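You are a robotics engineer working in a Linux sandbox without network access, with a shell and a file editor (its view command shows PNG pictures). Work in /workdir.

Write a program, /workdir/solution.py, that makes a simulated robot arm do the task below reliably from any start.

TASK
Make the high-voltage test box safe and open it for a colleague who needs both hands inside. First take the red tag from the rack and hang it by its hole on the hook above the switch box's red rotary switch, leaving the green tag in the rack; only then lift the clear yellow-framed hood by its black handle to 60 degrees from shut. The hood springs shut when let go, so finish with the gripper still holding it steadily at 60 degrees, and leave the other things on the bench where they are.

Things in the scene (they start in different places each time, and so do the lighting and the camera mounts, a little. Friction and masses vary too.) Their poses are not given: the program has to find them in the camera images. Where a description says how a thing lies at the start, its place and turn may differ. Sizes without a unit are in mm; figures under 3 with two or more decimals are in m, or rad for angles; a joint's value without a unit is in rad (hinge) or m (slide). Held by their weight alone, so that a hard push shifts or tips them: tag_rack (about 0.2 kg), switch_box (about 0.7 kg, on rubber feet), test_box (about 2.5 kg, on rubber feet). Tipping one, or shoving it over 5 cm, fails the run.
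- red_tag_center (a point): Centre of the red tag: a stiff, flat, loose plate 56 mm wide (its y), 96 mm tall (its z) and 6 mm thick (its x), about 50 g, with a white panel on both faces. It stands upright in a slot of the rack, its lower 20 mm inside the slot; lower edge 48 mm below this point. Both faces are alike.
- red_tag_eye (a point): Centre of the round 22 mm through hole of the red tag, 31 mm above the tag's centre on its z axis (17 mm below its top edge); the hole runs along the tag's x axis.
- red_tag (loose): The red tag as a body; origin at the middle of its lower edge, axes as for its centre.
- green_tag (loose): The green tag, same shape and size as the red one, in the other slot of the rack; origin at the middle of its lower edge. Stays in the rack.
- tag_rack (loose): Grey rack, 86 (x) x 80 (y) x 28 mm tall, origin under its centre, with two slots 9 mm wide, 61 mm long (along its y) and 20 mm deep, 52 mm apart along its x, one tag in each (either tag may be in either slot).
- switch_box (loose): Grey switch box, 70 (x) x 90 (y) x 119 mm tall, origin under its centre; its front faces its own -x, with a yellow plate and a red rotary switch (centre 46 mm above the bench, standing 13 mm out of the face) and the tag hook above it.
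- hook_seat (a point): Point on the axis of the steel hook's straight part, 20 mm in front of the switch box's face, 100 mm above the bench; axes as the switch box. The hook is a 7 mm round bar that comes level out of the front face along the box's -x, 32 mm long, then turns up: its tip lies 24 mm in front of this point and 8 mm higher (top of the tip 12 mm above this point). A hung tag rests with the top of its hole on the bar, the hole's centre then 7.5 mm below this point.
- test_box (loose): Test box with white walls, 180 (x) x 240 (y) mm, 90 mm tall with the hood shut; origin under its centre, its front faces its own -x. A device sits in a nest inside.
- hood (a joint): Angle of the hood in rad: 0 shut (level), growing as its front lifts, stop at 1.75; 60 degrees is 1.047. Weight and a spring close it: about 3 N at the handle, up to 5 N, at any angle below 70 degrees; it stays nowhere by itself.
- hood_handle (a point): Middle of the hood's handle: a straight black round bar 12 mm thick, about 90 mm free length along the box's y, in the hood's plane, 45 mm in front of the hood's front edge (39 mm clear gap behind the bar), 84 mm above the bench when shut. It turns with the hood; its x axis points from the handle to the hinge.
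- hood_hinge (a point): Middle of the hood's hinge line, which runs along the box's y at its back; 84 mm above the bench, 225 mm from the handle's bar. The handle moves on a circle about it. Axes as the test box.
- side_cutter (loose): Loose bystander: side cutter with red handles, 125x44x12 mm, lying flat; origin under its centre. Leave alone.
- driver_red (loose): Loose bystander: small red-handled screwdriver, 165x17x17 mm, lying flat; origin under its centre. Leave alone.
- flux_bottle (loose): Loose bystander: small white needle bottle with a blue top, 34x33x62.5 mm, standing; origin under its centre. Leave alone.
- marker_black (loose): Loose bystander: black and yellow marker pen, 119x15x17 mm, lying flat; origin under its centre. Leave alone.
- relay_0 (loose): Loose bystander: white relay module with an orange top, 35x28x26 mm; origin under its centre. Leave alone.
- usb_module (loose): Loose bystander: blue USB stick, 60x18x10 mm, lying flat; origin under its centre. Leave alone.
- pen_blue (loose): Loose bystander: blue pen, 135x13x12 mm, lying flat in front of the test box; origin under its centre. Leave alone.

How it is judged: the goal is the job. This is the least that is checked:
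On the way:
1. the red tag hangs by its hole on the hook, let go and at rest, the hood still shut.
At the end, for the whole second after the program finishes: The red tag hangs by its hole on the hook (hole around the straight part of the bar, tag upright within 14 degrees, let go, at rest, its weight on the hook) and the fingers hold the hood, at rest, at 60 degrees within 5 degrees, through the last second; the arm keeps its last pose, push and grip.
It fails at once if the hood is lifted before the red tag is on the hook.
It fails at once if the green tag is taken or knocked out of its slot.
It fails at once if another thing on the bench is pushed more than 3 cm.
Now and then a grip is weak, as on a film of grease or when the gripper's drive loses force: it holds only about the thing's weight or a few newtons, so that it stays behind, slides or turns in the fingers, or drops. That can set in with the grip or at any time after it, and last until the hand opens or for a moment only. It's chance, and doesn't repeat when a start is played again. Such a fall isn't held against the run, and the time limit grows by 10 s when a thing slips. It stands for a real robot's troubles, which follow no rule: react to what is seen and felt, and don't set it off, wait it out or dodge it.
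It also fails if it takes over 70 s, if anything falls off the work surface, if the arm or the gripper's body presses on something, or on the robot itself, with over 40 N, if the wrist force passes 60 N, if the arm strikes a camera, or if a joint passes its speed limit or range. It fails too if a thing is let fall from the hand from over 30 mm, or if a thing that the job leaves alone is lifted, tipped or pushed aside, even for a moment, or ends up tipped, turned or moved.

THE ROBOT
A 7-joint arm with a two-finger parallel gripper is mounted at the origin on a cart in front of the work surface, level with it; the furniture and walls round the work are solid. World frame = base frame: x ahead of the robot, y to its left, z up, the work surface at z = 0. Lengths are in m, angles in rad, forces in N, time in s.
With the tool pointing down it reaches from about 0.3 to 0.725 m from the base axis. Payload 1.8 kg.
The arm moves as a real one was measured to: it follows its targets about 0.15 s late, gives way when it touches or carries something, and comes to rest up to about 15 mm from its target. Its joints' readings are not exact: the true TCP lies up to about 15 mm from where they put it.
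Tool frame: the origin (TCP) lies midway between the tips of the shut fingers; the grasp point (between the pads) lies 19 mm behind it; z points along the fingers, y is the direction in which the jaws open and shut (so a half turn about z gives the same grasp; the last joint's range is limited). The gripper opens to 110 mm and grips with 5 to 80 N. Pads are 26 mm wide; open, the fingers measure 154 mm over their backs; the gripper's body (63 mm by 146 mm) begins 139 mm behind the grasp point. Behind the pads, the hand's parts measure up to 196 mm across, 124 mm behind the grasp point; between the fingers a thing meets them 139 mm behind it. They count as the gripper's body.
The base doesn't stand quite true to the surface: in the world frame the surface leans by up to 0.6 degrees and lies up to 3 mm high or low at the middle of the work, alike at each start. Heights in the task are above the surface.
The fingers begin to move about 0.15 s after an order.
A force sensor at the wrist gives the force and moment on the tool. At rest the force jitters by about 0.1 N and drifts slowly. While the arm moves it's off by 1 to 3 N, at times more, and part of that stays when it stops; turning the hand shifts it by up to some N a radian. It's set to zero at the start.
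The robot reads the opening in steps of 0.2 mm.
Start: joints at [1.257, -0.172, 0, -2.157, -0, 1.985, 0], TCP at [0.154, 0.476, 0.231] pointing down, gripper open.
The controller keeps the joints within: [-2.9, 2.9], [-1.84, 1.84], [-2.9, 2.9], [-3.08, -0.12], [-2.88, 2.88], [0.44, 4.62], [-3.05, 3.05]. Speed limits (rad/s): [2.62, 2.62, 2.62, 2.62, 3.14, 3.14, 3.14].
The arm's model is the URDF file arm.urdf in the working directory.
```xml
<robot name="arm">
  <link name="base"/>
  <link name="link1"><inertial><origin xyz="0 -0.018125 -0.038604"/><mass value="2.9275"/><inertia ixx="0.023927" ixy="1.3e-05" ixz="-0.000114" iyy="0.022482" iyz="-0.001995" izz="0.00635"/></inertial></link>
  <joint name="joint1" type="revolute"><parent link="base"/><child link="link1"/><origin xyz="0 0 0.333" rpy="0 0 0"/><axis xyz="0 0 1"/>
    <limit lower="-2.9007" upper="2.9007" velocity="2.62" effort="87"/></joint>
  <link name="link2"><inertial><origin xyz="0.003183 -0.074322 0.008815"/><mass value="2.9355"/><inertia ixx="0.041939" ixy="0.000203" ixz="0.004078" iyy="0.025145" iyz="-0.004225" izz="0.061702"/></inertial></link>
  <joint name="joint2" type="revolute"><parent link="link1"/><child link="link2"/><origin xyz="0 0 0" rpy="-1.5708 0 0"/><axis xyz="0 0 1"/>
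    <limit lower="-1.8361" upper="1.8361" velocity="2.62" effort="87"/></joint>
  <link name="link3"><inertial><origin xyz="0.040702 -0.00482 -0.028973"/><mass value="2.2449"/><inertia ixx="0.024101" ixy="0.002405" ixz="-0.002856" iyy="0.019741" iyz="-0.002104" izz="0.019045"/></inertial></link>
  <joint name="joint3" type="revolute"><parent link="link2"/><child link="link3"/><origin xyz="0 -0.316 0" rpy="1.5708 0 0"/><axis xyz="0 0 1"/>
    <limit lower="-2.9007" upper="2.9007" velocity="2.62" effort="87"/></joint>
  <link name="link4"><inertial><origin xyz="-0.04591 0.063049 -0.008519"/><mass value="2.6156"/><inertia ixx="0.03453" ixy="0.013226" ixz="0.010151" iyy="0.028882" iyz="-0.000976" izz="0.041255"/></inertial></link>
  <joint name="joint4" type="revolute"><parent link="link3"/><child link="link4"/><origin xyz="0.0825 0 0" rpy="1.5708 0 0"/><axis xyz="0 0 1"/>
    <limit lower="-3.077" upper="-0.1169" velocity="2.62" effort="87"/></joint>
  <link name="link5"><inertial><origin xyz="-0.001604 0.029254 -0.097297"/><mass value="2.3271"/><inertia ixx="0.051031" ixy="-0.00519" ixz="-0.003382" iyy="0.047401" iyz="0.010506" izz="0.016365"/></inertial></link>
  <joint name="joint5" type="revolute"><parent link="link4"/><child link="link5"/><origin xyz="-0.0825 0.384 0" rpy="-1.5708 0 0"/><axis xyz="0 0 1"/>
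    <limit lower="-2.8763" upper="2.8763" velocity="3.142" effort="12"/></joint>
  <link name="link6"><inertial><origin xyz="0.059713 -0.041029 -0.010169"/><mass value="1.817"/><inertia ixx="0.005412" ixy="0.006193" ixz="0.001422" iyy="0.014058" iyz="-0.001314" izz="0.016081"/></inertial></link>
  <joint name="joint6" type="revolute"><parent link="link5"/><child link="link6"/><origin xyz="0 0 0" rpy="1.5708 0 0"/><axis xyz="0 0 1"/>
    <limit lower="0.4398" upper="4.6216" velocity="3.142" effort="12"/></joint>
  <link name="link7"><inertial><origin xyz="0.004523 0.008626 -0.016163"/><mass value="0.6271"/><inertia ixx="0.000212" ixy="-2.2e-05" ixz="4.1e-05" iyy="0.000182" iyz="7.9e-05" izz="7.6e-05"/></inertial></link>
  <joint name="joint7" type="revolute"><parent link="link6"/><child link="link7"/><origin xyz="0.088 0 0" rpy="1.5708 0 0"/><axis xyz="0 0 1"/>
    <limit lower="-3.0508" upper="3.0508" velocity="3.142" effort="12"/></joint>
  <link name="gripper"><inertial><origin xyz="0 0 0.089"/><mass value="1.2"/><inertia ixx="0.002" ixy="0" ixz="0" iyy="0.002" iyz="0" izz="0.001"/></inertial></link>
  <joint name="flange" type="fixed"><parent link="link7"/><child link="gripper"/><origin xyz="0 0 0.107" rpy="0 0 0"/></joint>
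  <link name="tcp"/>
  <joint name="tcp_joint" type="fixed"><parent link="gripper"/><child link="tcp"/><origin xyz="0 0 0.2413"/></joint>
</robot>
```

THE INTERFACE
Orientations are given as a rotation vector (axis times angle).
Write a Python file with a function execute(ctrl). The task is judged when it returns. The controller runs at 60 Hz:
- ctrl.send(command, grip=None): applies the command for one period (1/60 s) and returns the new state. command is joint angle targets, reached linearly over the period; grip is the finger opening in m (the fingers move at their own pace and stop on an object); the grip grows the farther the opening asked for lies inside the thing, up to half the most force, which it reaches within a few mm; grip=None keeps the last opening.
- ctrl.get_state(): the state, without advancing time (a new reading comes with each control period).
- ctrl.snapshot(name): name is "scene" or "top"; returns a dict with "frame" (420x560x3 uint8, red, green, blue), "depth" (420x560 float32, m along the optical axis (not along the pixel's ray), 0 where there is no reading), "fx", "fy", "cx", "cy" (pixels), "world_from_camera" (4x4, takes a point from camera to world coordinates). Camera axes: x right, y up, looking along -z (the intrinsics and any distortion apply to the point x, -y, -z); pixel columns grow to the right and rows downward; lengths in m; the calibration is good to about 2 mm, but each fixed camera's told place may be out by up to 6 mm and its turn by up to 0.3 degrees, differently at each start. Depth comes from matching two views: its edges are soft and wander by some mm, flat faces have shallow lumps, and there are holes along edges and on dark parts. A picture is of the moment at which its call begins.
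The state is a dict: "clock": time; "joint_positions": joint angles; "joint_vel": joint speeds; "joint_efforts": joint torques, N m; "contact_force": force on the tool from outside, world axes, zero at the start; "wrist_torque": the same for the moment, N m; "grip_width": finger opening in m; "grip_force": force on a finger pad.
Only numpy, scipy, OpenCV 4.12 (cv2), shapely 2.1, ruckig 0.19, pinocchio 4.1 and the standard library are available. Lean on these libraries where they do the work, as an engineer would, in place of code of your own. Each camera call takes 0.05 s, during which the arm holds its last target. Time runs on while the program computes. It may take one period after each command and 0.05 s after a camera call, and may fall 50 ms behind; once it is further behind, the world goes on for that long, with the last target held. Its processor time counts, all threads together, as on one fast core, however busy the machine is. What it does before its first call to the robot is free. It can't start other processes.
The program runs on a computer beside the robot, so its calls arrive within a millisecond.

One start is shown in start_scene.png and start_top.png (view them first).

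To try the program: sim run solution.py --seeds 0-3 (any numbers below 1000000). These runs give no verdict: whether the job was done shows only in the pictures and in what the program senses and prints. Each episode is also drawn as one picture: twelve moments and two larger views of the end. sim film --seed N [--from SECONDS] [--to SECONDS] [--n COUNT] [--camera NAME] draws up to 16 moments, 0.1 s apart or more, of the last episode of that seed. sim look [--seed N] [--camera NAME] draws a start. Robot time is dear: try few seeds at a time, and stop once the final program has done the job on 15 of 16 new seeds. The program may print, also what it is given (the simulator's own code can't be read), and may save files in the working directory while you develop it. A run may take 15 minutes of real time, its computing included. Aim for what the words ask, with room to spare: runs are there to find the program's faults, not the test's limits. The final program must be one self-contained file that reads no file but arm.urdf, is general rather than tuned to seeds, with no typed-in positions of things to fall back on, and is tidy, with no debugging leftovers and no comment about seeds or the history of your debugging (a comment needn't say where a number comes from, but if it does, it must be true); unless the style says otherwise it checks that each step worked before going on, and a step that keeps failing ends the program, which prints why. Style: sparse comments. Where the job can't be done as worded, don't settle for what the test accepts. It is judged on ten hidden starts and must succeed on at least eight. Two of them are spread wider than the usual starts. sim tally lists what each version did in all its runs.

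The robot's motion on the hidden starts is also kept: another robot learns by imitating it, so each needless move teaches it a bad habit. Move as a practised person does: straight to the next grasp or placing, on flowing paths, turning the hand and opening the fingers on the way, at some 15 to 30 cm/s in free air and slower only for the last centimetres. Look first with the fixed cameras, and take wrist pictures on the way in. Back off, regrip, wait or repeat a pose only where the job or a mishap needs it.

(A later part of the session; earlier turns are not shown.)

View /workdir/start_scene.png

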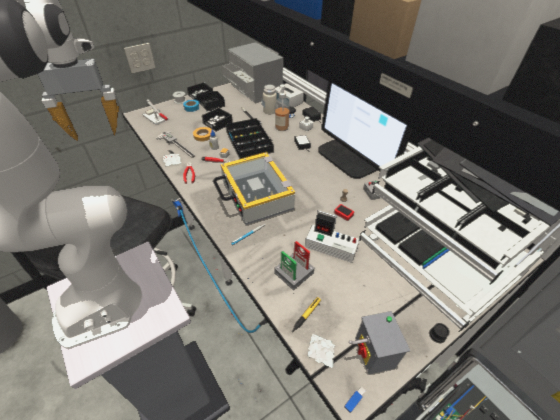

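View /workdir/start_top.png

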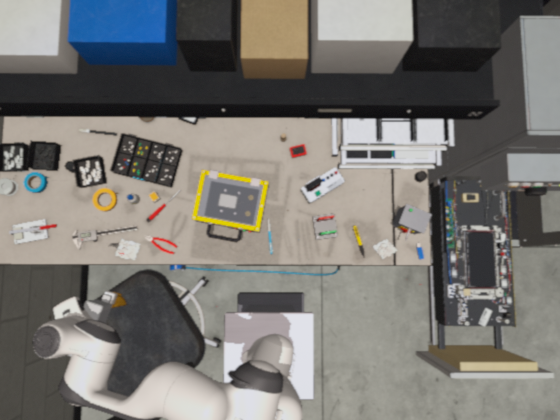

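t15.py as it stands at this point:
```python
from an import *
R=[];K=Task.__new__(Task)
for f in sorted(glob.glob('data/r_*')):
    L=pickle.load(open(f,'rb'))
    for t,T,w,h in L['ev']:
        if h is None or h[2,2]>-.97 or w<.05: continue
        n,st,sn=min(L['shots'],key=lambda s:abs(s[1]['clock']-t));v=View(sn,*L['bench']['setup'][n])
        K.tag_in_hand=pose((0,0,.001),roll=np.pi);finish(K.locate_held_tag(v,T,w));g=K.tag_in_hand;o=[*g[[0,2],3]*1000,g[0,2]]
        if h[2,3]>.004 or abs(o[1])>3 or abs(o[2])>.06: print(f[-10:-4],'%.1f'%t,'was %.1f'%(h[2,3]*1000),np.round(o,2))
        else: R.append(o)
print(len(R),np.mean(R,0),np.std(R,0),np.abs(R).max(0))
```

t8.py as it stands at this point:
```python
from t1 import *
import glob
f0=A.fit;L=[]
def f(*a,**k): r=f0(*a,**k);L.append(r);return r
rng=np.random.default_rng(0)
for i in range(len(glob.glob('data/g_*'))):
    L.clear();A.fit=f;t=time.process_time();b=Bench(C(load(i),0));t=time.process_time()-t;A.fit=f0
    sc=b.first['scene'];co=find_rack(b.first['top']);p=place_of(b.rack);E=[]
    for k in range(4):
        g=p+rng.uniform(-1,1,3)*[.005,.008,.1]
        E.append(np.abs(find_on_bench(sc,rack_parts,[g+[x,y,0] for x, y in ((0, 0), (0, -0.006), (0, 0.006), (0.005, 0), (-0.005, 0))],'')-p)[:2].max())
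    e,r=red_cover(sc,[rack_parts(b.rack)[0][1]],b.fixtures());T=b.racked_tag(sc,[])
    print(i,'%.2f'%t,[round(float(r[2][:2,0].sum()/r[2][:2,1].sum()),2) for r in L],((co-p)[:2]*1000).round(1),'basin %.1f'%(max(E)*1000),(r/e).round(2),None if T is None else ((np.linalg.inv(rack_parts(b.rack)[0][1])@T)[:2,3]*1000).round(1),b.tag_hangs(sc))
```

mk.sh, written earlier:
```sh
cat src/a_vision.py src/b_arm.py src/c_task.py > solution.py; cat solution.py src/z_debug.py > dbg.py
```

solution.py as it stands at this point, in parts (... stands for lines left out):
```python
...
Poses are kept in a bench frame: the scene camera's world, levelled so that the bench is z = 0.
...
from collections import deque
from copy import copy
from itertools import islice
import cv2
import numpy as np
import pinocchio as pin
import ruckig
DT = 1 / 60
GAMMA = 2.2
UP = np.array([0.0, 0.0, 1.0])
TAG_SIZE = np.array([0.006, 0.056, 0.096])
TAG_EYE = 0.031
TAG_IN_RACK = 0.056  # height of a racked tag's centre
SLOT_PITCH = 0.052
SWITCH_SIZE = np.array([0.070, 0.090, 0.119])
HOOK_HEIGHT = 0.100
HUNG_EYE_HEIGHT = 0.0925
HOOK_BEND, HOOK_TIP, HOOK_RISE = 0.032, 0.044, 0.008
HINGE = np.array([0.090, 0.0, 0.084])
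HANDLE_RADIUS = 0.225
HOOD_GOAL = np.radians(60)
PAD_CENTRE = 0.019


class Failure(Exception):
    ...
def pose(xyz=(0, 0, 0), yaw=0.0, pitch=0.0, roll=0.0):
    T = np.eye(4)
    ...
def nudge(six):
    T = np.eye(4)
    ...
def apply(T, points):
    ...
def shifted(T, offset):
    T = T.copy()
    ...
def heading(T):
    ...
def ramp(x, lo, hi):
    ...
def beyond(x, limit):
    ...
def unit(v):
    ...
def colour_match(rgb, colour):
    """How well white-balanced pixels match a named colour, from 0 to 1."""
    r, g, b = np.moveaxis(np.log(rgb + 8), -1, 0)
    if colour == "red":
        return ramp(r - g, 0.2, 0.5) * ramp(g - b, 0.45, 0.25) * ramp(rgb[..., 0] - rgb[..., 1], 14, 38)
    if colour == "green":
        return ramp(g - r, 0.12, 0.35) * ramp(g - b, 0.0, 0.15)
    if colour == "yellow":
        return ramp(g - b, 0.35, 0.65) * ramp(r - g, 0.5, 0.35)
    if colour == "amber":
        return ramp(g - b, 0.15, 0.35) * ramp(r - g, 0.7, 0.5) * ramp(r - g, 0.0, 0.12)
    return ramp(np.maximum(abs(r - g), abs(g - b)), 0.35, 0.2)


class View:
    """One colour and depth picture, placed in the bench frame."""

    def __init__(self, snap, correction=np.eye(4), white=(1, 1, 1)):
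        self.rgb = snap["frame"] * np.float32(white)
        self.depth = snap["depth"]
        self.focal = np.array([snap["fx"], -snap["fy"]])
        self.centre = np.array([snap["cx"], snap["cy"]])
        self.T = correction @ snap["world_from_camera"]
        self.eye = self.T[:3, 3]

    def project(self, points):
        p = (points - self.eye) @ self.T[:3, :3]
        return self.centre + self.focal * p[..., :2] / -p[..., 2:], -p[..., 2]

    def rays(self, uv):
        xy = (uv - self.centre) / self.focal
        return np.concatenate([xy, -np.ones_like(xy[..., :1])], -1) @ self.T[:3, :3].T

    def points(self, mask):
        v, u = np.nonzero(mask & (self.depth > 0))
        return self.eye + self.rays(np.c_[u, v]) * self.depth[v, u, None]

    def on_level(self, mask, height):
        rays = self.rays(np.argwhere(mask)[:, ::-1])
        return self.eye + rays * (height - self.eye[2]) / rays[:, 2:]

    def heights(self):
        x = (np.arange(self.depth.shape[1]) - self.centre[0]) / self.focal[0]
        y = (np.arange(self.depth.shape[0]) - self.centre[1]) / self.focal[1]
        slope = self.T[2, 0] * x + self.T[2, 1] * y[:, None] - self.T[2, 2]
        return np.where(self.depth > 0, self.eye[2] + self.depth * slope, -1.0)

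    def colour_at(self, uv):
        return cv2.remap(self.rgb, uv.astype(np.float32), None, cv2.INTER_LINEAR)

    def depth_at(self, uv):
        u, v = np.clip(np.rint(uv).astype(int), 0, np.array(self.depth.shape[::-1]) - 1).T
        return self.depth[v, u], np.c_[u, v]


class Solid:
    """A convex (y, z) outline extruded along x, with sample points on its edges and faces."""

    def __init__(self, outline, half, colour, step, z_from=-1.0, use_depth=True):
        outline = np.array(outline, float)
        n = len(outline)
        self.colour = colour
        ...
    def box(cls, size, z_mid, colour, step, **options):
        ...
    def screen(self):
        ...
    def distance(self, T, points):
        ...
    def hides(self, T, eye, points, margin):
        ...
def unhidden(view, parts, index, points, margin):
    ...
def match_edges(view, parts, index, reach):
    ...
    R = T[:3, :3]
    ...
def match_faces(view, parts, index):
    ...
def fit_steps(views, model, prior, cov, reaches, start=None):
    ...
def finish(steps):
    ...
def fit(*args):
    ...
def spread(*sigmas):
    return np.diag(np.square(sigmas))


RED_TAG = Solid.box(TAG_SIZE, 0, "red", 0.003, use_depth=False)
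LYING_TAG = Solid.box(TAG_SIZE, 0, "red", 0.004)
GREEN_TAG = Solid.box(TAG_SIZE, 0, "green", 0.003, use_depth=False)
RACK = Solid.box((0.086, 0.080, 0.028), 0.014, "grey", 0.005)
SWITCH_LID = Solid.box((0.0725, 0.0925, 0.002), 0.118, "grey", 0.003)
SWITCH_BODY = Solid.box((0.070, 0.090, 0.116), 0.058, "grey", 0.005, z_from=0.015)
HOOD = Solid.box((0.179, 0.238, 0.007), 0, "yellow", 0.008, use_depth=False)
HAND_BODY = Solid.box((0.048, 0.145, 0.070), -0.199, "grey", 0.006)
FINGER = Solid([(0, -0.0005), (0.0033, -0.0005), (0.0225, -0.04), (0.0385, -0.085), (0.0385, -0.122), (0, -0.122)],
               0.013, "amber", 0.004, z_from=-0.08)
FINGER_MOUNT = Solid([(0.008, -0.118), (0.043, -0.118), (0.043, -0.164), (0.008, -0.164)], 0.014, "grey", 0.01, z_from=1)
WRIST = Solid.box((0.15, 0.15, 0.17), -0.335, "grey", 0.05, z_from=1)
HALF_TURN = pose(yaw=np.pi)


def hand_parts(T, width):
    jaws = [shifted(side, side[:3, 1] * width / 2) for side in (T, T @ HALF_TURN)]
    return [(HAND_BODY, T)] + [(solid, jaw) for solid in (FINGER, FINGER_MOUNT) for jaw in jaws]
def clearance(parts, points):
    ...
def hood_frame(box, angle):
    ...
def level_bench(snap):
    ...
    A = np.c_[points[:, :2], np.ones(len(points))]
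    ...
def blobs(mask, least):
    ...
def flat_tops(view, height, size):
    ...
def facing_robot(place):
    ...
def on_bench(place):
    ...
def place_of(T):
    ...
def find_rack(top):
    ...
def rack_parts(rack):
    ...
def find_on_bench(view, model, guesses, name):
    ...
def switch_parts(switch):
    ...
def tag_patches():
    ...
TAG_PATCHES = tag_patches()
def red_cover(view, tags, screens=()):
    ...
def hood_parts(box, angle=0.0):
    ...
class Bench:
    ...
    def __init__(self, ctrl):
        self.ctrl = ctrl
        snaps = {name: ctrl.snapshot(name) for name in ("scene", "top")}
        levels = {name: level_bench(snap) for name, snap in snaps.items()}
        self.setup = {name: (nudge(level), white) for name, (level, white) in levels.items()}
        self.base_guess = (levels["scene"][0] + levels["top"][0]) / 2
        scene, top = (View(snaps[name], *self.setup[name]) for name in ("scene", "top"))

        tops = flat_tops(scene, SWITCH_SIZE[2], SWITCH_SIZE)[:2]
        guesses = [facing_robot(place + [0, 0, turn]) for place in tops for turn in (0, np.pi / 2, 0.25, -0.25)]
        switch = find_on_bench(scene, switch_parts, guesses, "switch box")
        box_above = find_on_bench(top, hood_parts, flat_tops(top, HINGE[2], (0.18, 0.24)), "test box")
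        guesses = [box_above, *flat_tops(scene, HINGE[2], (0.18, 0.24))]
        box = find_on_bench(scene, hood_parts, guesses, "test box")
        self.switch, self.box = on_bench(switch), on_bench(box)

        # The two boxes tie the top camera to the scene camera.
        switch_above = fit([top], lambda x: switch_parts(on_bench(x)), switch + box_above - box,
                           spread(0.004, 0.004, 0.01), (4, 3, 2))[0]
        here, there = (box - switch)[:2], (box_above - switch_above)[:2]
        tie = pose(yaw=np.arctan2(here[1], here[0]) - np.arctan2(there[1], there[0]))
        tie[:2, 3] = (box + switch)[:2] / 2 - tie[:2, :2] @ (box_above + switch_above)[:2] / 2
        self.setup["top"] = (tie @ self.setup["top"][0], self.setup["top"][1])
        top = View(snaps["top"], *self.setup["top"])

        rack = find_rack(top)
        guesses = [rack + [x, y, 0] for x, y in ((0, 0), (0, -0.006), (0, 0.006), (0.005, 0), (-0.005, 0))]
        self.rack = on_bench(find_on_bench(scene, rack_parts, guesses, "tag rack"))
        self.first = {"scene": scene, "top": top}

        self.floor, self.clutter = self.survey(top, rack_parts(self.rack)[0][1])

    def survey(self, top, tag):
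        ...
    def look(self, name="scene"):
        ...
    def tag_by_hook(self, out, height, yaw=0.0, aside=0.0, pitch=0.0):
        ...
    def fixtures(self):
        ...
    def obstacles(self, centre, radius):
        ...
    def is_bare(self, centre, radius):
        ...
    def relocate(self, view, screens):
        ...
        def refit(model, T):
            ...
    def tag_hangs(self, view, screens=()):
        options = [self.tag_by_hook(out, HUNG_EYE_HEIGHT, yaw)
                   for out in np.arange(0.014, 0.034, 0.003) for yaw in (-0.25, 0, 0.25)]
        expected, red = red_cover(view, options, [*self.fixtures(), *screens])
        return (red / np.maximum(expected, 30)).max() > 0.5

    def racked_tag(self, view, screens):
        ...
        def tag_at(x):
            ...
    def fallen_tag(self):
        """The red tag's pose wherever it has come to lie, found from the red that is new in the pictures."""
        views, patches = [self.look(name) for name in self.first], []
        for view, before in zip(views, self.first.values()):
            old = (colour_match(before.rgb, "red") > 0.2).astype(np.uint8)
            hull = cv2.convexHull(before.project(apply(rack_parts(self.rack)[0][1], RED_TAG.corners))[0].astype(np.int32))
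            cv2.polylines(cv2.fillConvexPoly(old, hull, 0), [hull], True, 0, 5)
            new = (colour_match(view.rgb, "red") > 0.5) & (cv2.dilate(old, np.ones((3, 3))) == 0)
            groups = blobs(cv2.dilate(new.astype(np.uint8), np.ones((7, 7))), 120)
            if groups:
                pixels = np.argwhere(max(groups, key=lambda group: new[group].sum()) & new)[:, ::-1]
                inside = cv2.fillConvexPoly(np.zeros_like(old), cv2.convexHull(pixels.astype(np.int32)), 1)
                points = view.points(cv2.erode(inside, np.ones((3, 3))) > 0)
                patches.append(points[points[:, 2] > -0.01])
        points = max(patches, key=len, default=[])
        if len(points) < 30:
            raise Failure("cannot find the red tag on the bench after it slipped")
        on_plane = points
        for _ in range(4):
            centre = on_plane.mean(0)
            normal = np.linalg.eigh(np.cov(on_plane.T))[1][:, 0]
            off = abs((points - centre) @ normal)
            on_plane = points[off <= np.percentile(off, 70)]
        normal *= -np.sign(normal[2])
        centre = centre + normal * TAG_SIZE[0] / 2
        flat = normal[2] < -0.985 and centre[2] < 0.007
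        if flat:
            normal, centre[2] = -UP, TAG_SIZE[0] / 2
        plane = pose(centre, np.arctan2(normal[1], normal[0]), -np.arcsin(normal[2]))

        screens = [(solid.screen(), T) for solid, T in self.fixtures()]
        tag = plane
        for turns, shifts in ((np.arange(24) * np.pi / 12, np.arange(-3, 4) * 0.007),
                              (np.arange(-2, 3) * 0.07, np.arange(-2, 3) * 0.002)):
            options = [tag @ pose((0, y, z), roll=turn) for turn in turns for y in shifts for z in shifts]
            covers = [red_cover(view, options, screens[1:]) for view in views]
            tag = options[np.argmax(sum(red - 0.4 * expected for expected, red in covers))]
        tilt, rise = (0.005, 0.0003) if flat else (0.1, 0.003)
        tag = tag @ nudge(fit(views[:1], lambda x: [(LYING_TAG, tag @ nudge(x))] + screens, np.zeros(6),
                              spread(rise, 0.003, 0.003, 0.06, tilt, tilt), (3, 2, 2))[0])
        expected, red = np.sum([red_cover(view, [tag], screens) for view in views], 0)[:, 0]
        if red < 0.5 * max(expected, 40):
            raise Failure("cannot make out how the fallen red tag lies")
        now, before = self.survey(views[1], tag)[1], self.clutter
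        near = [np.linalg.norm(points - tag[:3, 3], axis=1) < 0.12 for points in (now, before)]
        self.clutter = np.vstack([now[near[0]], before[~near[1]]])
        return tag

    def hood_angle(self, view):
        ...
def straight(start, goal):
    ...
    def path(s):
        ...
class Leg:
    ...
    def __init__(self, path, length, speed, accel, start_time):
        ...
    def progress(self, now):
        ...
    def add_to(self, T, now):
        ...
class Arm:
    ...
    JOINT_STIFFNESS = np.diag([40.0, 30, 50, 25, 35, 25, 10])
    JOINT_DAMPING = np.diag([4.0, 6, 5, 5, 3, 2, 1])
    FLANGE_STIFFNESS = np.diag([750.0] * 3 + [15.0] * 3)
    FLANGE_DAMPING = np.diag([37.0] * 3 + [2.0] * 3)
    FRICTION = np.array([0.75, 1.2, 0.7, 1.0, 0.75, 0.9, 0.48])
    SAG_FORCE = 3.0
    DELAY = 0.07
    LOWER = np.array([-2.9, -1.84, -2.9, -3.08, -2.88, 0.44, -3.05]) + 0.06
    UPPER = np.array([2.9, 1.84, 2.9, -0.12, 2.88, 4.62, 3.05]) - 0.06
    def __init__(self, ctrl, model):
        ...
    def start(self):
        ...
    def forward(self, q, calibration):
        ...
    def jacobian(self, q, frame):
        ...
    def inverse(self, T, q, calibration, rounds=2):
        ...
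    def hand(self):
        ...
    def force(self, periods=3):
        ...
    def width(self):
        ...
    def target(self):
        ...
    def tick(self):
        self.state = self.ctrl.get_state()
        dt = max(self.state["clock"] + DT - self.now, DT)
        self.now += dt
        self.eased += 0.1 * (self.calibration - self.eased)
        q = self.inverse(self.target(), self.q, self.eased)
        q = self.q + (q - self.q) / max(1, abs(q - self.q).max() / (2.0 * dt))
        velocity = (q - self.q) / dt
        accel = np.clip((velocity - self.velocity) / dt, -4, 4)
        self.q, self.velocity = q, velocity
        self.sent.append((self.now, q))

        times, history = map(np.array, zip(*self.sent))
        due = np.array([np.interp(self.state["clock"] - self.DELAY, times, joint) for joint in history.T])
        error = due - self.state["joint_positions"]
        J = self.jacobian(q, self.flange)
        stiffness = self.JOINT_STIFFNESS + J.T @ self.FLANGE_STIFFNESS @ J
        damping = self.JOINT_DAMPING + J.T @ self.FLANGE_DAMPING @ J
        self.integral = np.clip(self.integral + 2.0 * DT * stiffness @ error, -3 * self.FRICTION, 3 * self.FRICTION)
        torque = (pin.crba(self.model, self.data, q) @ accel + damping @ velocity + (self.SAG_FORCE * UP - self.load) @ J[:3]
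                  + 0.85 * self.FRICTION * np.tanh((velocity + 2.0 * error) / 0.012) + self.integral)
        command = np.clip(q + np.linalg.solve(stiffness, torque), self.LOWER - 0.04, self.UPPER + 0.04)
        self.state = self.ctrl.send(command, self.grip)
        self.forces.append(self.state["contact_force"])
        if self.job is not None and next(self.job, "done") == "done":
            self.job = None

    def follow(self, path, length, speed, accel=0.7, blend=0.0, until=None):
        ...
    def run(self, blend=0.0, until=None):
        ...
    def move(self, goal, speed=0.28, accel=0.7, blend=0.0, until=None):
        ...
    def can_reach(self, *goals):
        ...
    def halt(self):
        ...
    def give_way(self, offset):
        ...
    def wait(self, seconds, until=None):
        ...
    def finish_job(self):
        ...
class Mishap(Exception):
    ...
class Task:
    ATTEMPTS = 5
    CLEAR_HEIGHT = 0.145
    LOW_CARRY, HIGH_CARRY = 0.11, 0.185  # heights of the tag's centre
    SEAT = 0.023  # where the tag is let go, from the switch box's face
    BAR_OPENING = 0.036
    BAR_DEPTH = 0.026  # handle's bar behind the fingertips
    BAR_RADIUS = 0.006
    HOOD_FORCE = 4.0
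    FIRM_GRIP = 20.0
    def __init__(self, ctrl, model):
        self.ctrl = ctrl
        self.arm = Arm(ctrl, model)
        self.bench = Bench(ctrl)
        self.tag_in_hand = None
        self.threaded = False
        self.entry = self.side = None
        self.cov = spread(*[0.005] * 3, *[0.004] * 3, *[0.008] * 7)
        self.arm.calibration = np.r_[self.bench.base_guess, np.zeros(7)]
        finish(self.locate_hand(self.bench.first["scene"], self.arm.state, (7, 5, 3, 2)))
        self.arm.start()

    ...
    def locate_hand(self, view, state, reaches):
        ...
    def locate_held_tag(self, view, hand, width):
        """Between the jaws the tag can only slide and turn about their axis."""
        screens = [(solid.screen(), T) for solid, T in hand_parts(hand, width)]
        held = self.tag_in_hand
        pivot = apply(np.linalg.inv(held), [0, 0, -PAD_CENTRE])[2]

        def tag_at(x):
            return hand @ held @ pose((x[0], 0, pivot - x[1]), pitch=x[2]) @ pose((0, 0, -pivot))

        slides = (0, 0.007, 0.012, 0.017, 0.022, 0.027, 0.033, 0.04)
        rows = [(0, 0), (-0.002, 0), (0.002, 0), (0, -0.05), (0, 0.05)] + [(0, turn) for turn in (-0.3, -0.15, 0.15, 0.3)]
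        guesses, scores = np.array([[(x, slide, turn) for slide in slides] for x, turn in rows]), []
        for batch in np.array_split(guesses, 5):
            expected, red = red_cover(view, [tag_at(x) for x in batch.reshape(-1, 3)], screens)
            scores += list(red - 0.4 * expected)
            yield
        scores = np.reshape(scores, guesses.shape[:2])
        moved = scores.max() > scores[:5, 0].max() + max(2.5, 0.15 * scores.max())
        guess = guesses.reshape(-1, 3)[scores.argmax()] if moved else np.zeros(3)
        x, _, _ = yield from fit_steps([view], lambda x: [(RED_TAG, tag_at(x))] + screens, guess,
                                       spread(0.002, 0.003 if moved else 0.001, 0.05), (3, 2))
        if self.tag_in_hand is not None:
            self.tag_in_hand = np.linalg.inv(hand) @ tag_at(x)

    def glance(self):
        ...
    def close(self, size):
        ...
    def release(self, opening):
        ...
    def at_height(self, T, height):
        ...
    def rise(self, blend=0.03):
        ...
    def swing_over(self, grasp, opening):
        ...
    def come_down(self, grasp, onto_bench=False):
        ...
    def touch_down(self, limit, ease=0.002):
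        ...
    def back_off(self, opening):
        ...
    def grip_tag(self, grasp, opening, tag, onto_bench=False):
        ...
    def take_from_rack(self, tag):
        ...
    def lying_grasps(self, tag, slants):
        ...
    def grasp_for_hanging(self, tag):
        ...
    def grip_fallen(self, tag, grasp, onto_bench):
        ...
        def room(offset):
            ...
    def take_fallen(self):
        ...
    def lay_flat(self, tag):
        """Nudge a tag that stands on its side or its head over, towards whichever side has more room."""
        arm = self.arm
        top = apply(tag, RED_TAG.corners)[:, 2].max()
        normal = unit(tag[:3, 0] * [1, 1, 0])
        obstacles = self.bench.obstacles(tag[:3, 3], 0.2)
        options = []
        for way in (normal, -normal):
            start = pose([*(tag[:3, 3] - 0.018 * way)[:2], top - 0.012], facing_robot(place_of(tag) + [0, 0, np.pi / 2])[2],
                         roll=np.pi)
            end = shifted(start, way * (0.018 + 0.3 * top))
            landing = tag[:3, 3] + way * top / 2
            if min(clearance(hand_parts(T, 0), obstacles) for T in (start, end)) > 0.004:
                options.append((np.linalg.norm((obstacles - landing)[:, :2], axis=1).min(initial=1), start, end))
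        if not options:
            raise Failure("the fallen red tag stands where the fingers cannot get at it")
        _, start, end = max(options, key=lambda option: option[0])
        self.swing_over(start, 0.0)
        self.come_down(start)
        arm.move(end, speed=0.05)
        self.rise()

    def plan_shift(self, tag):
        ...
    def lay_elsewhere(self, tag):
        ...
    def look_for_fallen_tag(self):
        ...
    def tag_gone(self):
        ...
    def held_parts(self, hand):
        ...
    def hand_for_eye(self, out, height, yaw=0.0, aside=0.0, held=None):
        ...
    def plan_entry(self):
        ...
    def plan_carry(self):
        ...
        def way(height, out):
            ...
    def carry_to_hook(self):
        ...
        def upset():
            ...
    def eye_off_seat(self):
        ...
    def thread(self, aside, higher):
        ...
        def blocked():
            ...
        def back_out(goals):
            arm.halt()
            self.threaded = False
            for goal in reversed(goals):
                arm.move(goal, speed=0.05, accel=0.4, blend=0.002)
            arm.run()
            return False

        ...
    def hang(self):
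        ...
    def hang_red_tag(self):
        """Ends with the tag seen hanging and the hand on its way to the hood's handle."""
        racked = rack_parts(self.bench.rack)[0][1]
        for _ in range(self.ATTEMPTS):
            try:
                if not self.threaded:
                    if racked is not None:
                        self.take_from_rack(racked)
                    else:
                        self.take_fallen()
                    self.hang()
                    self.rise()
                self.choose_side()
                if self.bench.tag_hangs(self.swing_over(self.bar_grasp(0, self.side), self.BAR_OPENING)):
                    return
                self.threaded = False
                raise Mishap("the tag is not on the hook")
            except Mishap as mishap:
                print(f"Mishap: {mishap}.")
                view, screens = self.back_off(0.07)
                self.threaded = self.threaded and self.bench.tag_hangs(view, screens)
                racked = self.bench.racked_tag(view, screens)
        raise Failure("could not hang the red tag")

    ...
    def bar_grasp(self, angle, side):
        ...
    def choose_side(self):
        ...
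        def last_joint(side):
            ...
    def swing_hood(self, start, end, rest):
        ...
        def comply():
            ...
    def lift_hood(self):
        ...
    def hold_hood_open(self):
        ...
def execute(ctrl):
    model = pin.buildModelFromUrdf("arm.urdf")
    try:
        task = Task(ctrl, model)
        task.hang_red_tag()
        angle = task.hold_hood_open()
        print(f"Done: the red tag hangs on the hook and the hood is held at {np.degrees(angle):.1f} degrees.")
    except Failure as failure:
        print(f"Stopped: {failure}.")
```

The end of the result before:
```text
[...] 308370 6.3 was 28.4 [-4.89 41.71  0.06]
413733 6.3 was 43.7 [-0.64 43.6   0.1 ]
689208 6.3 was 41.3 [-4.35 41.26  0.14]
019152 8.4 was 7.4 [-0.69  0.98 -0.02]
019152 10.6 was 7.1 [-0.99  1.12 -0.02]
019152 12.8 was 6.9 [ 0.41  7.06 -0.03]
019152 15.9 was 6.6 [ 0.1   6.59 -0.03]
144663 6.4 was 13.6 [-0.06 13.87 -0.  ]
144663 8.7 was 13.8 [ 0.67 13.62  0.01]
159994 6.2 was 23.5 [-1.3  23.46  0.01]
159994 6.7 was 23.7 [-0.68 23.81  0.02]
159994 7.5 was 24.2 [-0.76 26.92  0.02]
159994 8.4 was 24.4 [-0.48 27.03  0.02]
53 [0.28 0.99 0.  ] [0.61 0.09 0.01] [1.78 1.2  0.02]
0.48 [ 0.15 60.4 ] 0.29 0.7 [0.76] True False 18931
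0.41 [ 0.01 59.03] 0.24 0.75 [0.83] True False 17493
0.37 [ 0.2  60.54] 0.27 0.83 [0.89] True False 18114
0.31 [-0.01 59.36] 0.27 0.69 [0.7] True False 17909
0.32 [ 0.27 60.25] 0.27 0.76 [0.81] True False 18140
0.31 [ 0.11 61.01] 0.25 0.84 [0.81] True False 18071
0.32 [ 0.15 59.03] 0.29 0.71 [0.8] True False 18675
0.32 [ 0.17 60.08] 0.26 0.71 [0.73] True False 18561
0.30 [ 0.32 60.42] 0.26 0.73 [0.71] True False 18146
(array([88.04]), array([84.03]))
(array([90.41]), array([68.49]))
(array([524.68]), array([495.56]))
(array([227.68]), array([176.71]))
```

```bash
cd /workdir; python - <<'E'
s=open('src/c_task.py').read()
s=s.replace("0.15 * scores.max()","0.2 * scores.max()").replace('''                self.threaded = False
                raise Mishap("the tag is not''','''                raise Mishap("the tag is not''')
s=s.replace('''    model = pin.buildModelFromUrdf''','''    cv2.setNumThreads(1)
    model = pin.buildModelFromUrdf''')
open('src/c_task.py','w').write(s)
s=open('src/a_vision.py').read()
s=s.replace("max() > 0.5\n","max() > 0.46\n")
a=s.index("        tops = flat_tops(scene");b=s.index("        self.switch, self.box = on")
s=s[:a]+'''        tops = flat_tops(scene, SWITCH_SIZE[2], SWITCH_SIZE)[:1] + flat_tops(top, SWITCH_SIZE[2], SWITCH_SIZE)[:1]
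        guesses = [facing_robot(place + [0, 0, turn]) for turn in (0, np.pi / 2, 0.25, -0.25) for place in tops]
        switch = find_on_bench(scene, switch_parts, guesses, "switch box")
        guesses = flat_tops(top, HINGE[2], HOOD_SIZE) + flat_tops(scene, HINGE[2], HOOD_SIZE)
        box_above = find_on_bench(top, hood_parts, guesses, "test box")
        box = find_on_bench(scene, hood_parts, [box_above, *guesses[1:]], "test box")
'''+s[b:]
s=s.replace("HINGE = np","HOOD_SIZE = np.array([0.179, 0.238, 0.007])\nHINGE = np").replace("Solid.box((0.179, 0.238, 0.007)","Solid.box(HOOD_SIZE")
open('src/a_vision.py','w').write(s)
E
sh mk.sh; export OMP_NUM_THREADS=1 OPENBLAS_NUM_THREADS=1; python t15.py | tail -9; python t8.py | awk '{print $2}' | sort | sed -n '1p;25p;$p;$='; awk 'length>120{print FILENAME":"FNR}' solution.py; wc -l solution.py; sed -n '/^class Bench/,/def survey/p;/^class Task/,/def glance/p' solution.py
```

```text
019152 12.8 was 6.9 [ 0.41  7.06 -0.03]
019152 15.9 was 6.6 [ 0.1   6.59 -0.03]
144663 6.4 was 13.6 [-0.06 13.87 -0.  ]
144663 8.7 was 13.8 [ 0.16  0.99 -0.  ]
159994 6.2 was 23.5 [-1.3  23.46  0.01]
159994 6.7 was 23.7 [-0.68 23.81  0.02]
159994 7.5 was 24.2 [-0.76 26.92  0.02]
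159994 8.4 was 24.4 [-0.48 27.03  0.02]
53 [0.28 0.99 0.  ] [0.61 0.09 0.01] [1.78 1.2  0.02]
0.28
0.34
0.57
50
solution.py:323
solution.py:591
solution.py:774
solution.py:888
solution.py:1072
1372 solution.py
class Bench:
    """The cameras, and where the things stand."""

    def __init__(self, ctrl):
        self.ctrl = ctrl
        snaps = {name: ctrl.snapshot(name) for name in ("scene", "top")}
        levels = {name: level_bench(snap) for name, snap in snaps.items()}
        self.setup = {name: (nudge(level), white) for name, (level, white) in levels.items()}
        self.base_guess = (levels["scene"][0] + levels["top"][0]) / 2
        scene, top = (View(snaps[name], *self.setup[name]) for name in ("scene", "top"))

        tops = flat_tops(scene, SWITCH_SIZE[2], SWITCH_SIZE)[:1] + flat_tops(top, SWITCH_SIZE[2], SWITCH_SIZE)[:1]
        guesses = [facing_robot(place + [0, 0, turn]) for turn in (0, np.pi / 2, 0.25, -0.25) for place in tops]
        switch = find_on_bench(scene, switch_parts, guesses, "switch box")
        guesses = flat_tops(top, HINGE[2], HOOD_SIZE) + flat_tops(scene, HINGE[2], HOOD_SIZE)
        box_above = find_on_bench(top, hood_parts, guesses, "test box")
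        box = find_on_bench(scene, hood_parts, [box_above, *guesses[1:]], "test box")
        self.switch, self.box = on_bench(switch), on_bench(box)

        # The two boxes tie the top camera to the scene camera.
        switch_above = fit([top], lambda x: switch_parts(on_bench(x)), switch + box_above - box,
                           spread(0.004, 0.004, 0.01), (4, 3, 2))[0]
        here, there = (box - switch)[:2], (box_above - switch_above)[:2]
        tie = pose(yaw=np.arctan2(here[1], here[0]) - np.arctan2(there[1], there[0]))
        tie[:2, 3] = (box + switch)[:2] / 2 - tie[:2, :2] @ (box_above + switch_above)[:2] / 2
        self.setup["top"] = (tie @ self.setup["top"][0], self.setup["top"][1])
        top = View(snaps["top"], *self.setup["top"])

        rack = find_rack(top)
        guesses = [rack + [x, y, 0] for x, y in ((0, 0), (0, -0.006), (0, 0.006), (0.005, 0), (-0.005, 0))]
        self.rack = on_bench(find_on_bench(scene, rack_parts, guesses, "tag rack"))
        self.first = {"scene": scene, "top": top}

        self.floor, self.clutter = self.survey(top, rack_parts(self.rack)[0][1])

    def survey(self, top, tag):
class Task:
    ATTEMPTS = 5
    CLEAR_HEIGHT = 0.145
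    LOW_CARRY, HIGH_CARRY = 0.11, 0.185  # heights of the tag's centre
    SEAT = 0.023  # where the tag is let go, from the switch box's face
    BAR_OPENING = 0.036
    BAR_DEPTH = 0.026  # handle's bar behind the fingertips
    BAR_RADIUS = 0.006
    HOOD_FORCE = 4.0
    FIRM_GRIP = 20.0

    def __init__(self, ctrl, model):
        self.ctrl = ctrl
        self.arm = Arm(ctrl, model)
        self.bench = Bench(ctrl)
        self.tag_in_hand = None
        self.threaded = False
        self.entry = self.side = None
        self.cov = spread(*[0.005] * 3, *[0.004] * 3, *[0.008] * 7)
        self.arm.calibration = np.r_[self.bench.base_guess, np.zeros(7)]
        finish(self.locate_hand(self.bench.first["scene"], self.arm.state, (7, 5, 3, 2)))
        self.arm.start()

    # Seeing the hand

    def locate_hand(self, view, state, reaches):
        """Update the arm's calibration, and the held tag's place in the fingers, from a picture."""
        q, width = state["joint_positions"], state["grip_width"]
        drift = spread(*[0.001] * 3, *[0.0005] * 3, *[0.002] * 7)
        x, cov, support = yield from fit_steps([view], lambda x: hand_parts(self.arm.forward(q, x), width),
                                               self.arm.calibration, self.cov + drift, reaches)
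        if support[:, 0].sum() > max(25, 0.35 * support[:, 1].sum()):
            self.arm.calibration, self.cov = x, cov
        if self.tag_in_hand is not None:
            yield from self.locate_held_tag(view, self.arm.forward(q, self.arm.calibration), width)

    def locate_held_tag(self, view, hand, width):
        """Between the jaws the tag can only slide and turn about their axis."""
        screens = [(solid.screen(), T) for solid, T in hand_parts(hand, width)]
        held = self.tag_in_hand
        pivot = apply(np.linalg.inv(held), [0, 0, -PAD_CENTRE])[2]

        def tag_at(x):
            return hand @ held @ pose((x[0], 0, pivot - x[1]), pitch=x[2]) @ pose((0, 0, -pivot))

        slides = (0, 0.007, 0.012, 0.017, 0.022, 0.027, 0.033, 0.04)
        rows = [(0, 0), (-0.002, 0), (0.002, 0), (0, -0.05), (0, 0.05)] + [(0, turn) for turn in (-0.3, -0.15, 0.15, 0.3)]
        guesses, scores = np.array([[(x, slide, turn) for slide in slides] for x, turn in rows]), []
        for batch in np.array_split(guesses, 5):
            expected, red = red_cover(view, [tag_at(x) for x in batch.reshape(-1, 3)], screens)
            scores += list(red - 0.4 * expected)
            yield
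        scores = np.reshape(scores, guesses.shape[:2])
        moved = scores.max() > scores[:5, 0].max() + max(2.5, 0.2 * scores.max())
        guess = guesses.reshape(-1, 3)[scores.argmax()] if moved else np.zeros(3)
        x, _, _ = yield from fit_steps([view], lambda x: [(RED_TAG, tag_at(x))] + screens, guess,
                                       spread(0.002, 0.003 if moved else 0.001, 0.05), (3, 2))
        if self.tag_in_hand is not None:
            self.tag_in_hand = np.linalg.inv(hand) @ tag_at(x)

    def glance(self):
```

```bash
cd /workdir; python - <<'E'
def rep(f,*P):
    s=open(f).read()
    for a,b in P: assert a in s,a; s=s.replace(a,b)
    open(f,'w').write(s)
rep('src/c_task.py',("0.2 * scores.max()","0.15 * scores.max()"),
("rows = [(0, 0), (-0.002, 0), (0.002, 0), (0, -0.05), (0, 0.05)] + [(0, turn) for turn in (-0.3, -0.15, 0.15, 0.3)]","near = [(0, 0), (-0.002, 0), (0.002, 0), (0, -0.05), (0, 0.05)]\n        rows = near + [(0, turn) for turn in (-0.3, -0.15, 0.15, 0.3)]"),("scores[:5, 0]","scores[:len(near), 0]"),
('''            start = pose([*(tag[:3, 3] - 0.018 * way)[:2], top - 0.012], facing_robot(place_of(tag) + [0, 0, np.pi / 2])[2],
                         roll=np.pi)
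''','''            start = self.at_height(pose(tag[:3, 3] - 0.018 * way, yaw, roll=np.pi), top - 0.012)
'''),("        normal = unit(tag[:3, 0] * [1, 1, 0])\n","        normal = unit(tag[:3, 0] * [1, 1, 0])\n        yaw = facing_robot(place_of(tag) + [0, 0, np.pi / 2])[2]\n"))
rep('src/a_vision.py',('''0.014, "grey", 0.01, z_from=1)''','''\n                     0.014, "grey", 0.01, z_from=1)'''),("-0.164)], \n","-0.164)],\n"),
('''            hull = cv2.convexHull(before.project(apply(rack_parts(self.rack)[0][1], RED_TAG.corners))[0].astype(np.int32))
''','''            hull = cv2.convexHull(before.project(racked)[0].astype(np.int32))
'''),("        for view, before in zip(views","        racked = apply(rack_parts(self.rack)[0][1], RED_TAG.corners)\n        for view, before in zip(views"),
('''with sample points on its edges and faces."""''','''with sample points on its edges and faces above z_from."""'''))
rep('src/b_arm.py',('''        torque = (pin.crba(self.model, self.data, q) @ accel + damping @ velocity + (self.SAG_FORCE * UP - self.load) @ J[:3]
''','''        torque = (pin.crba(self.model, self.data, q) @ accel + damping @ velocity
                  + (self.SAG_FORCE * UP - self.load) @ J[:3]
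'''))
E
sh mk.sh; awk 'length>120{print FILENAME":"FNR}' solution.py; sim run solution.py --seeds 100-107
```

```text
seed 100: ran (17.05 s, 0.05 s of it while the program computed)
  peaks (forces smoothed over 0.04 s; joint_speed as a share of its limit): {'wrist_N': 6.45, 'joint_speed': 0.32}
  printed:
    Done: the red tag hangs on the hook and the hood is held at 58.9 degrees.
seed 101: ran (15.93 s)
  peaks (forces smoothed over 0.04 s; joint_speed as a share of its limit): {'wrist_N': 5.63, 'joint_speed': 0.35}
  printed:
    Done: the red tag hangs on the hook and the hood is held at 60.4 degrees.
seed 102: ran (17.68 s, 0.13 s of it while the program computed)
  peaks (forces smoothed over 0.04 s; joint_speed as a share of its limit): {'wrist_N': 6.36, 'joint_speed': 0.32}
  printed:
    Done: the red tag hangs on the hook and the hood is held at 59.0 degrees.
seed 103: ran (16.58 s)
  peaks (forces smoothed over 0.04 s; joint_speed as a share of its limit): {'wrist_N': 5.87, 'joint_speed': 0.32}
  printed:
    Done: the red tag hangs on the hook and the hood is held at 59.5 degrees.
seed 104: ran (17.35 s)
  peaks (forces smoothed over 0.04 s; joint_speed as a share of its limit): {'wrist_N': 5.87, 'joint_speed': 0.33}
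  printed:
    Done: the red tag hangs on the hook and the hood is held at 60.6 degrees.
seed 105: ran (15.75 s, 0.05 s of it while the program computed)
  peaks (forces smoothed over 0.04 s; joint_speed as a share of its limit): {'wrist_N': 5.79, 'joint_speed': 0.37}
  printed:
    Done: the red tag hangs on the hook and the hood is held at 60.0 degrees.
seed 106: ran (16.67 s, 0.06 s of it while the program computed)
  peaks (forces smoothed over 0.04 s; joint_speed as a share of its limit): {'wrist_N': 6.0, 'joint_speed': 0.32}
  printed:
    Done: the red tag hangs on the hook and the hood is held at 59.7 degrees.
seed 107: ran (16.74 s, 0.06 s of it while the program computed)
  peaks (forces smoothed over 0.04 s; joint_speed as a share of its limit): {'wrist_N': 5.49, 'joint_speed': 0.37}
  printed:
    Done: the red tag hangs on the hook and the hood is held at 60.4 degrees.
seed 100 drawn, picture: /workdir/pics/film_85_100.png
seed 101 drawn, picture: /workdir/pics/film_85_101.png
seed 102 drawn, picture: /workdir/pics/film_85_102.png
seed 103 drawn, picture: /workdir/pics/film_85_103.png
seed 104 drawn, picture: /workdir/pics/film_85_104.png
seed 105 drawn, picture: /workdir/pics/film_85_105.png
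seed 106 drawn, picture: /workdir/pics/film_85_106.png
seed 107 drawn, picture: /workdir/pics/film_85_107.png
8 run
```

```bash
cd /workdir; sim run solution.py --seeds 108-115 | grep -v drawn; sim tally | tail -3; python - <<'E'
import cv2,glob,numpy as np
r=[]
for s in range(100,116):
    im=cv2.imread(glob.glob('pics/film_*_%d.png'%s)[0])[675:,600:];c=im[90:440,210:520].copy();cv2.putText(c,str(s),(5,345),0,.7,(0,255,255),2);r.append(cv2.resize(c,None,fx=1.15,fy=1.15))
cv2.imwrite('b.png',np.vstack([np.hstack(r[i:i+4]) for i in range(0,16,4)]))
E
```

View /workdir/b.png

```text
seed 108: ran (16.34 s, 0.06 s of it while the program computed)
  peaks (forces smoothed over 0.04 s; joint_speed as a share of its limit): {'wrist_N': 6.45, 'joint_speed': 0.32}
  printed:
    Done: the red tag hangs on the hook and the hood is held at 59.6 degrees.
seed 109: ran (15.53 s, 0.07 s of it while the program computed)
  peaks (forces smoothed over 0.04 s; joint_speed as a share of its limit): {'wrist_N': 6.05, 'joint_speed': 0.41}
  printed:
    Done: the red tag hangs on the hook and the hood is held at 59.8 degrees.
seed 110: ran (16.81 s, 0.06 s of it while the program computed)
  peaks (forces smoothed over 0.04 s; joint_speed as a share of its limit): {'wrist_N': 5.8, 'joint_speed': 0.33}
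  printed:
    Done: the red tag hangs on the hook and the hood is held at 60.0 degrees.
seed 111: ran (16.1 s, 0.05 s of it while the program computed)
  peaks (forces smoothed over 0.04 s; joint_speed as a share of its limit): {'wrist_N': 7.24, 'joint_speed': 0.32}
  printed:
    Done: the red tag hangs on the hook and the hood is held at 59.3 degrees.
seed 112: ran (16.96 s, 0.06 s of it while the program computed)
  peaks (forces smoothed over 0.04 s; joint_speed as a share of its limit): {'wrist_N': 6.35, 'joint_speed': 0.31}
  printed:
    Done: the red tag hangs on the hook and the hood is held at 59.9 degrees.
seed 113: ran (16.82 s, 0.05 s of it while the program computed)
  peaks (forces smoothed over 0.04 s; joint_speed as a share of its limit): {'wrist_N': 5.88, 'joint_speed': 0.3}
  printed:
    Done: the red tag hangs on the hook and the hood is held at 60.3 degrees.
seed 114: ran (16.63 s, 0.05 s of it while the program computed)
  peaks (forces smoothed over 0.04 s; joint_speed as a share of its limit): {'wrist_N': 5.87, 'joint_speed': 0.36}
  printed:
    Done: the red tag hangs on the hook and the hood is held at 59.5 degrees.
seed 115: ran (16.69 s, 0.06 s of it while the program computed)
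  peaks (forces smoothed over 0.04 s; joint_speed as a share of its limit): {'wrist_N': 6.72, 'joint_speed': 0.31}
  printed:
    Done: the red tag hangs on the hook and the hood is held at 59.1 degrees.
8 run
version 11, dbf.py: 2 runs, on seeds 16-17; peak wrist force 10 N, highest fall 1 mm, largest shift of a thing to be left alone 0 mm
version 12, dbf.py: 2 runs, on seeds 18-19; peak wrist force 8 N, highest fall 3 mm, largest shift of a thing to be left alone 0 mm
version 13, solution.py as it stands: 16 runs, on seeds 100-115; peak wrist force 7 N, highest fall 0 mm, largest shift of a thing to be left alone 0 mm
```

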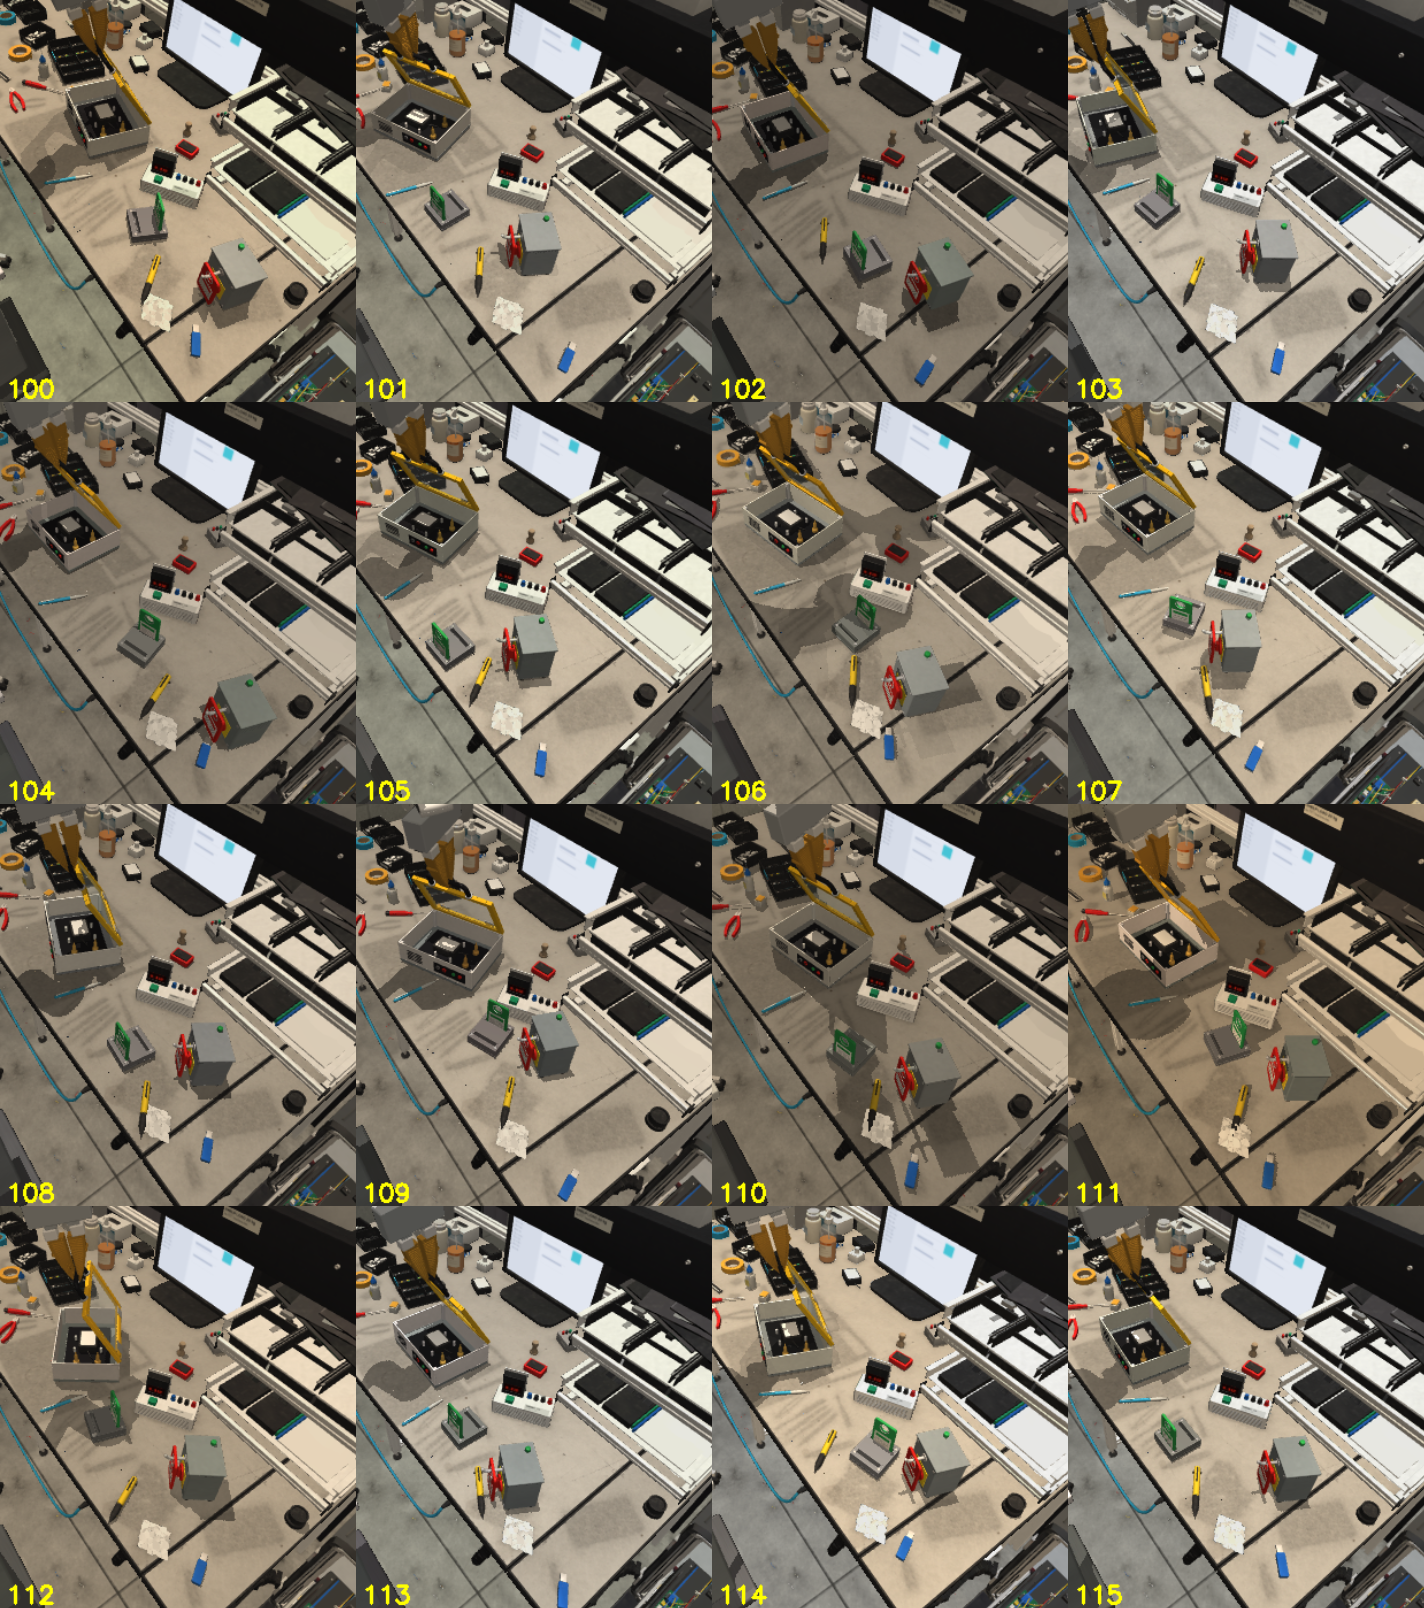

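```bash
cd /workdir; sim film --seed 113 --from 13 --to 16.8 --n 4 --camera top; sim tally | sed -n '7,12p' | cut -c1-170; python - <<'E'
import cv2,glob,os,numpy as np
f=max(glob.glob('pics/*'),key=os.path.getmtime);im=cv2.imread(f);print(f,im.shape)
e=cv2.imread([x for x in glob.glob('pics/film_*_113.png') if cv2.imread(x).shape[0]==1125][0])[675:]
cv2.imwrite('b.png',np.hstack([cv2.resize(e[190:300,350:470],None,fx=5,fy=5,interpolation=cv2.INTER_CUBIC),cv2.resize(e[285:395,890:1010],None,fx=5,fy=5,interpolation=cv2.INTER_CUBIC)]))
E
python -m pyflakes solution.py 2>&1 | head -5; grep -n '#' solution.py | cut -c1-150
```

View /workdir/b.png

```text
picture: /workdir/pics/part_0_113.png
version 7, dbf.py: 1 runs, on seeds 9; peak wrist force 6 N, highest fall 0 mm, largest shift of a thing to be left alone 0 mm
version 8, dbf.py: 3 runs, on seeds 10-12; peak wrist force 3 N, highest fall 858 mm, largest shift of a thing to be left alone 918 mm
version 9, dbf.py: 4 runs, on seeds 12-15; peak wrist force 17 N, highest fall 755 mm, largest shift of a thing to be left alone 16 mm
version 10, dbf.py: 4 runs, on seeds 12-15; peak wrist force 8 N, highest fall 628 mm, largest shift of a thing to be left alone 16 mm
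version 11, dbf.py: 2 runs, on seeds 16-17; peak wrist force 10 N, highest fall 1 mm, largest shift of a thing to be left alone 0 mm
version 12, dbf.py: 2 runs, on seeds 18-19; peak wrist force 8 N, highest fall 3 mm, largest shift of a thing to be left alone 0 mm
pics/part_0_113.png (900, 1200, 3)
21:TAG_IN_RACK = 0.056  # height of a racked tag's centre
239:    share = 0.2 * np.minimum(np.linalg.norm(stride, axis=1), 1.5)  # neighbours share their errors
500:        # The two boxes tie the top camera to the scene camera.
689:    # The servo as identified from logged joint efforts.
704:        self.calibration = np.zeros(13)  # the base's pose in the bench frame, then the joint readings' offsets
731:            # The elbow swings out only to get past a stretched wrist.
848:    LOW_CARRY, HIGH_CARRY = 0.11, 0.185  # heights of the tag's centre
849:    SEAT = 0.023  # where the tag is let go, from the switch box's face
851:    BAR_DEPTH = 0.026  # handle's bar behind the fingertips
868:    # Seeing the hand
914:    # Steps common to the tag and the handle
943:        arm.move(self.at_height(grasp, self.CLEAR_HEIGHT), until=lambda: arm.hand()[2, 3] > 0.13)  # clear of the tag
983:    # The tag
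992:        side = np.sign(held[1, 1])  # the jaws centre the tag and square it to their axis
1123:        if abs(arm.q[6]) > 1.5:  # unwind the last joint the way it came
1292:    # The hood
```

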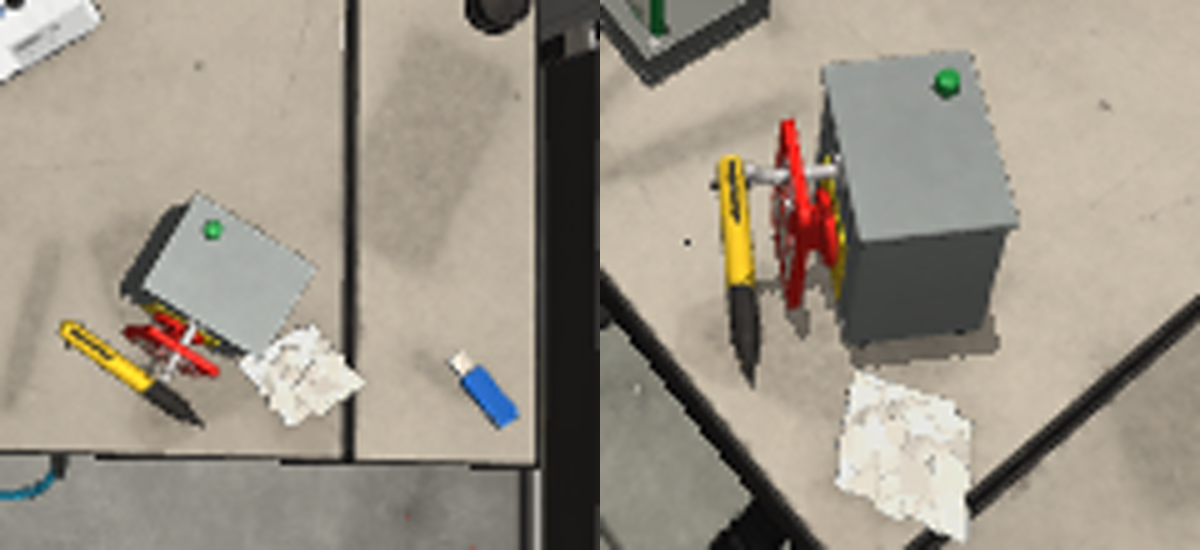

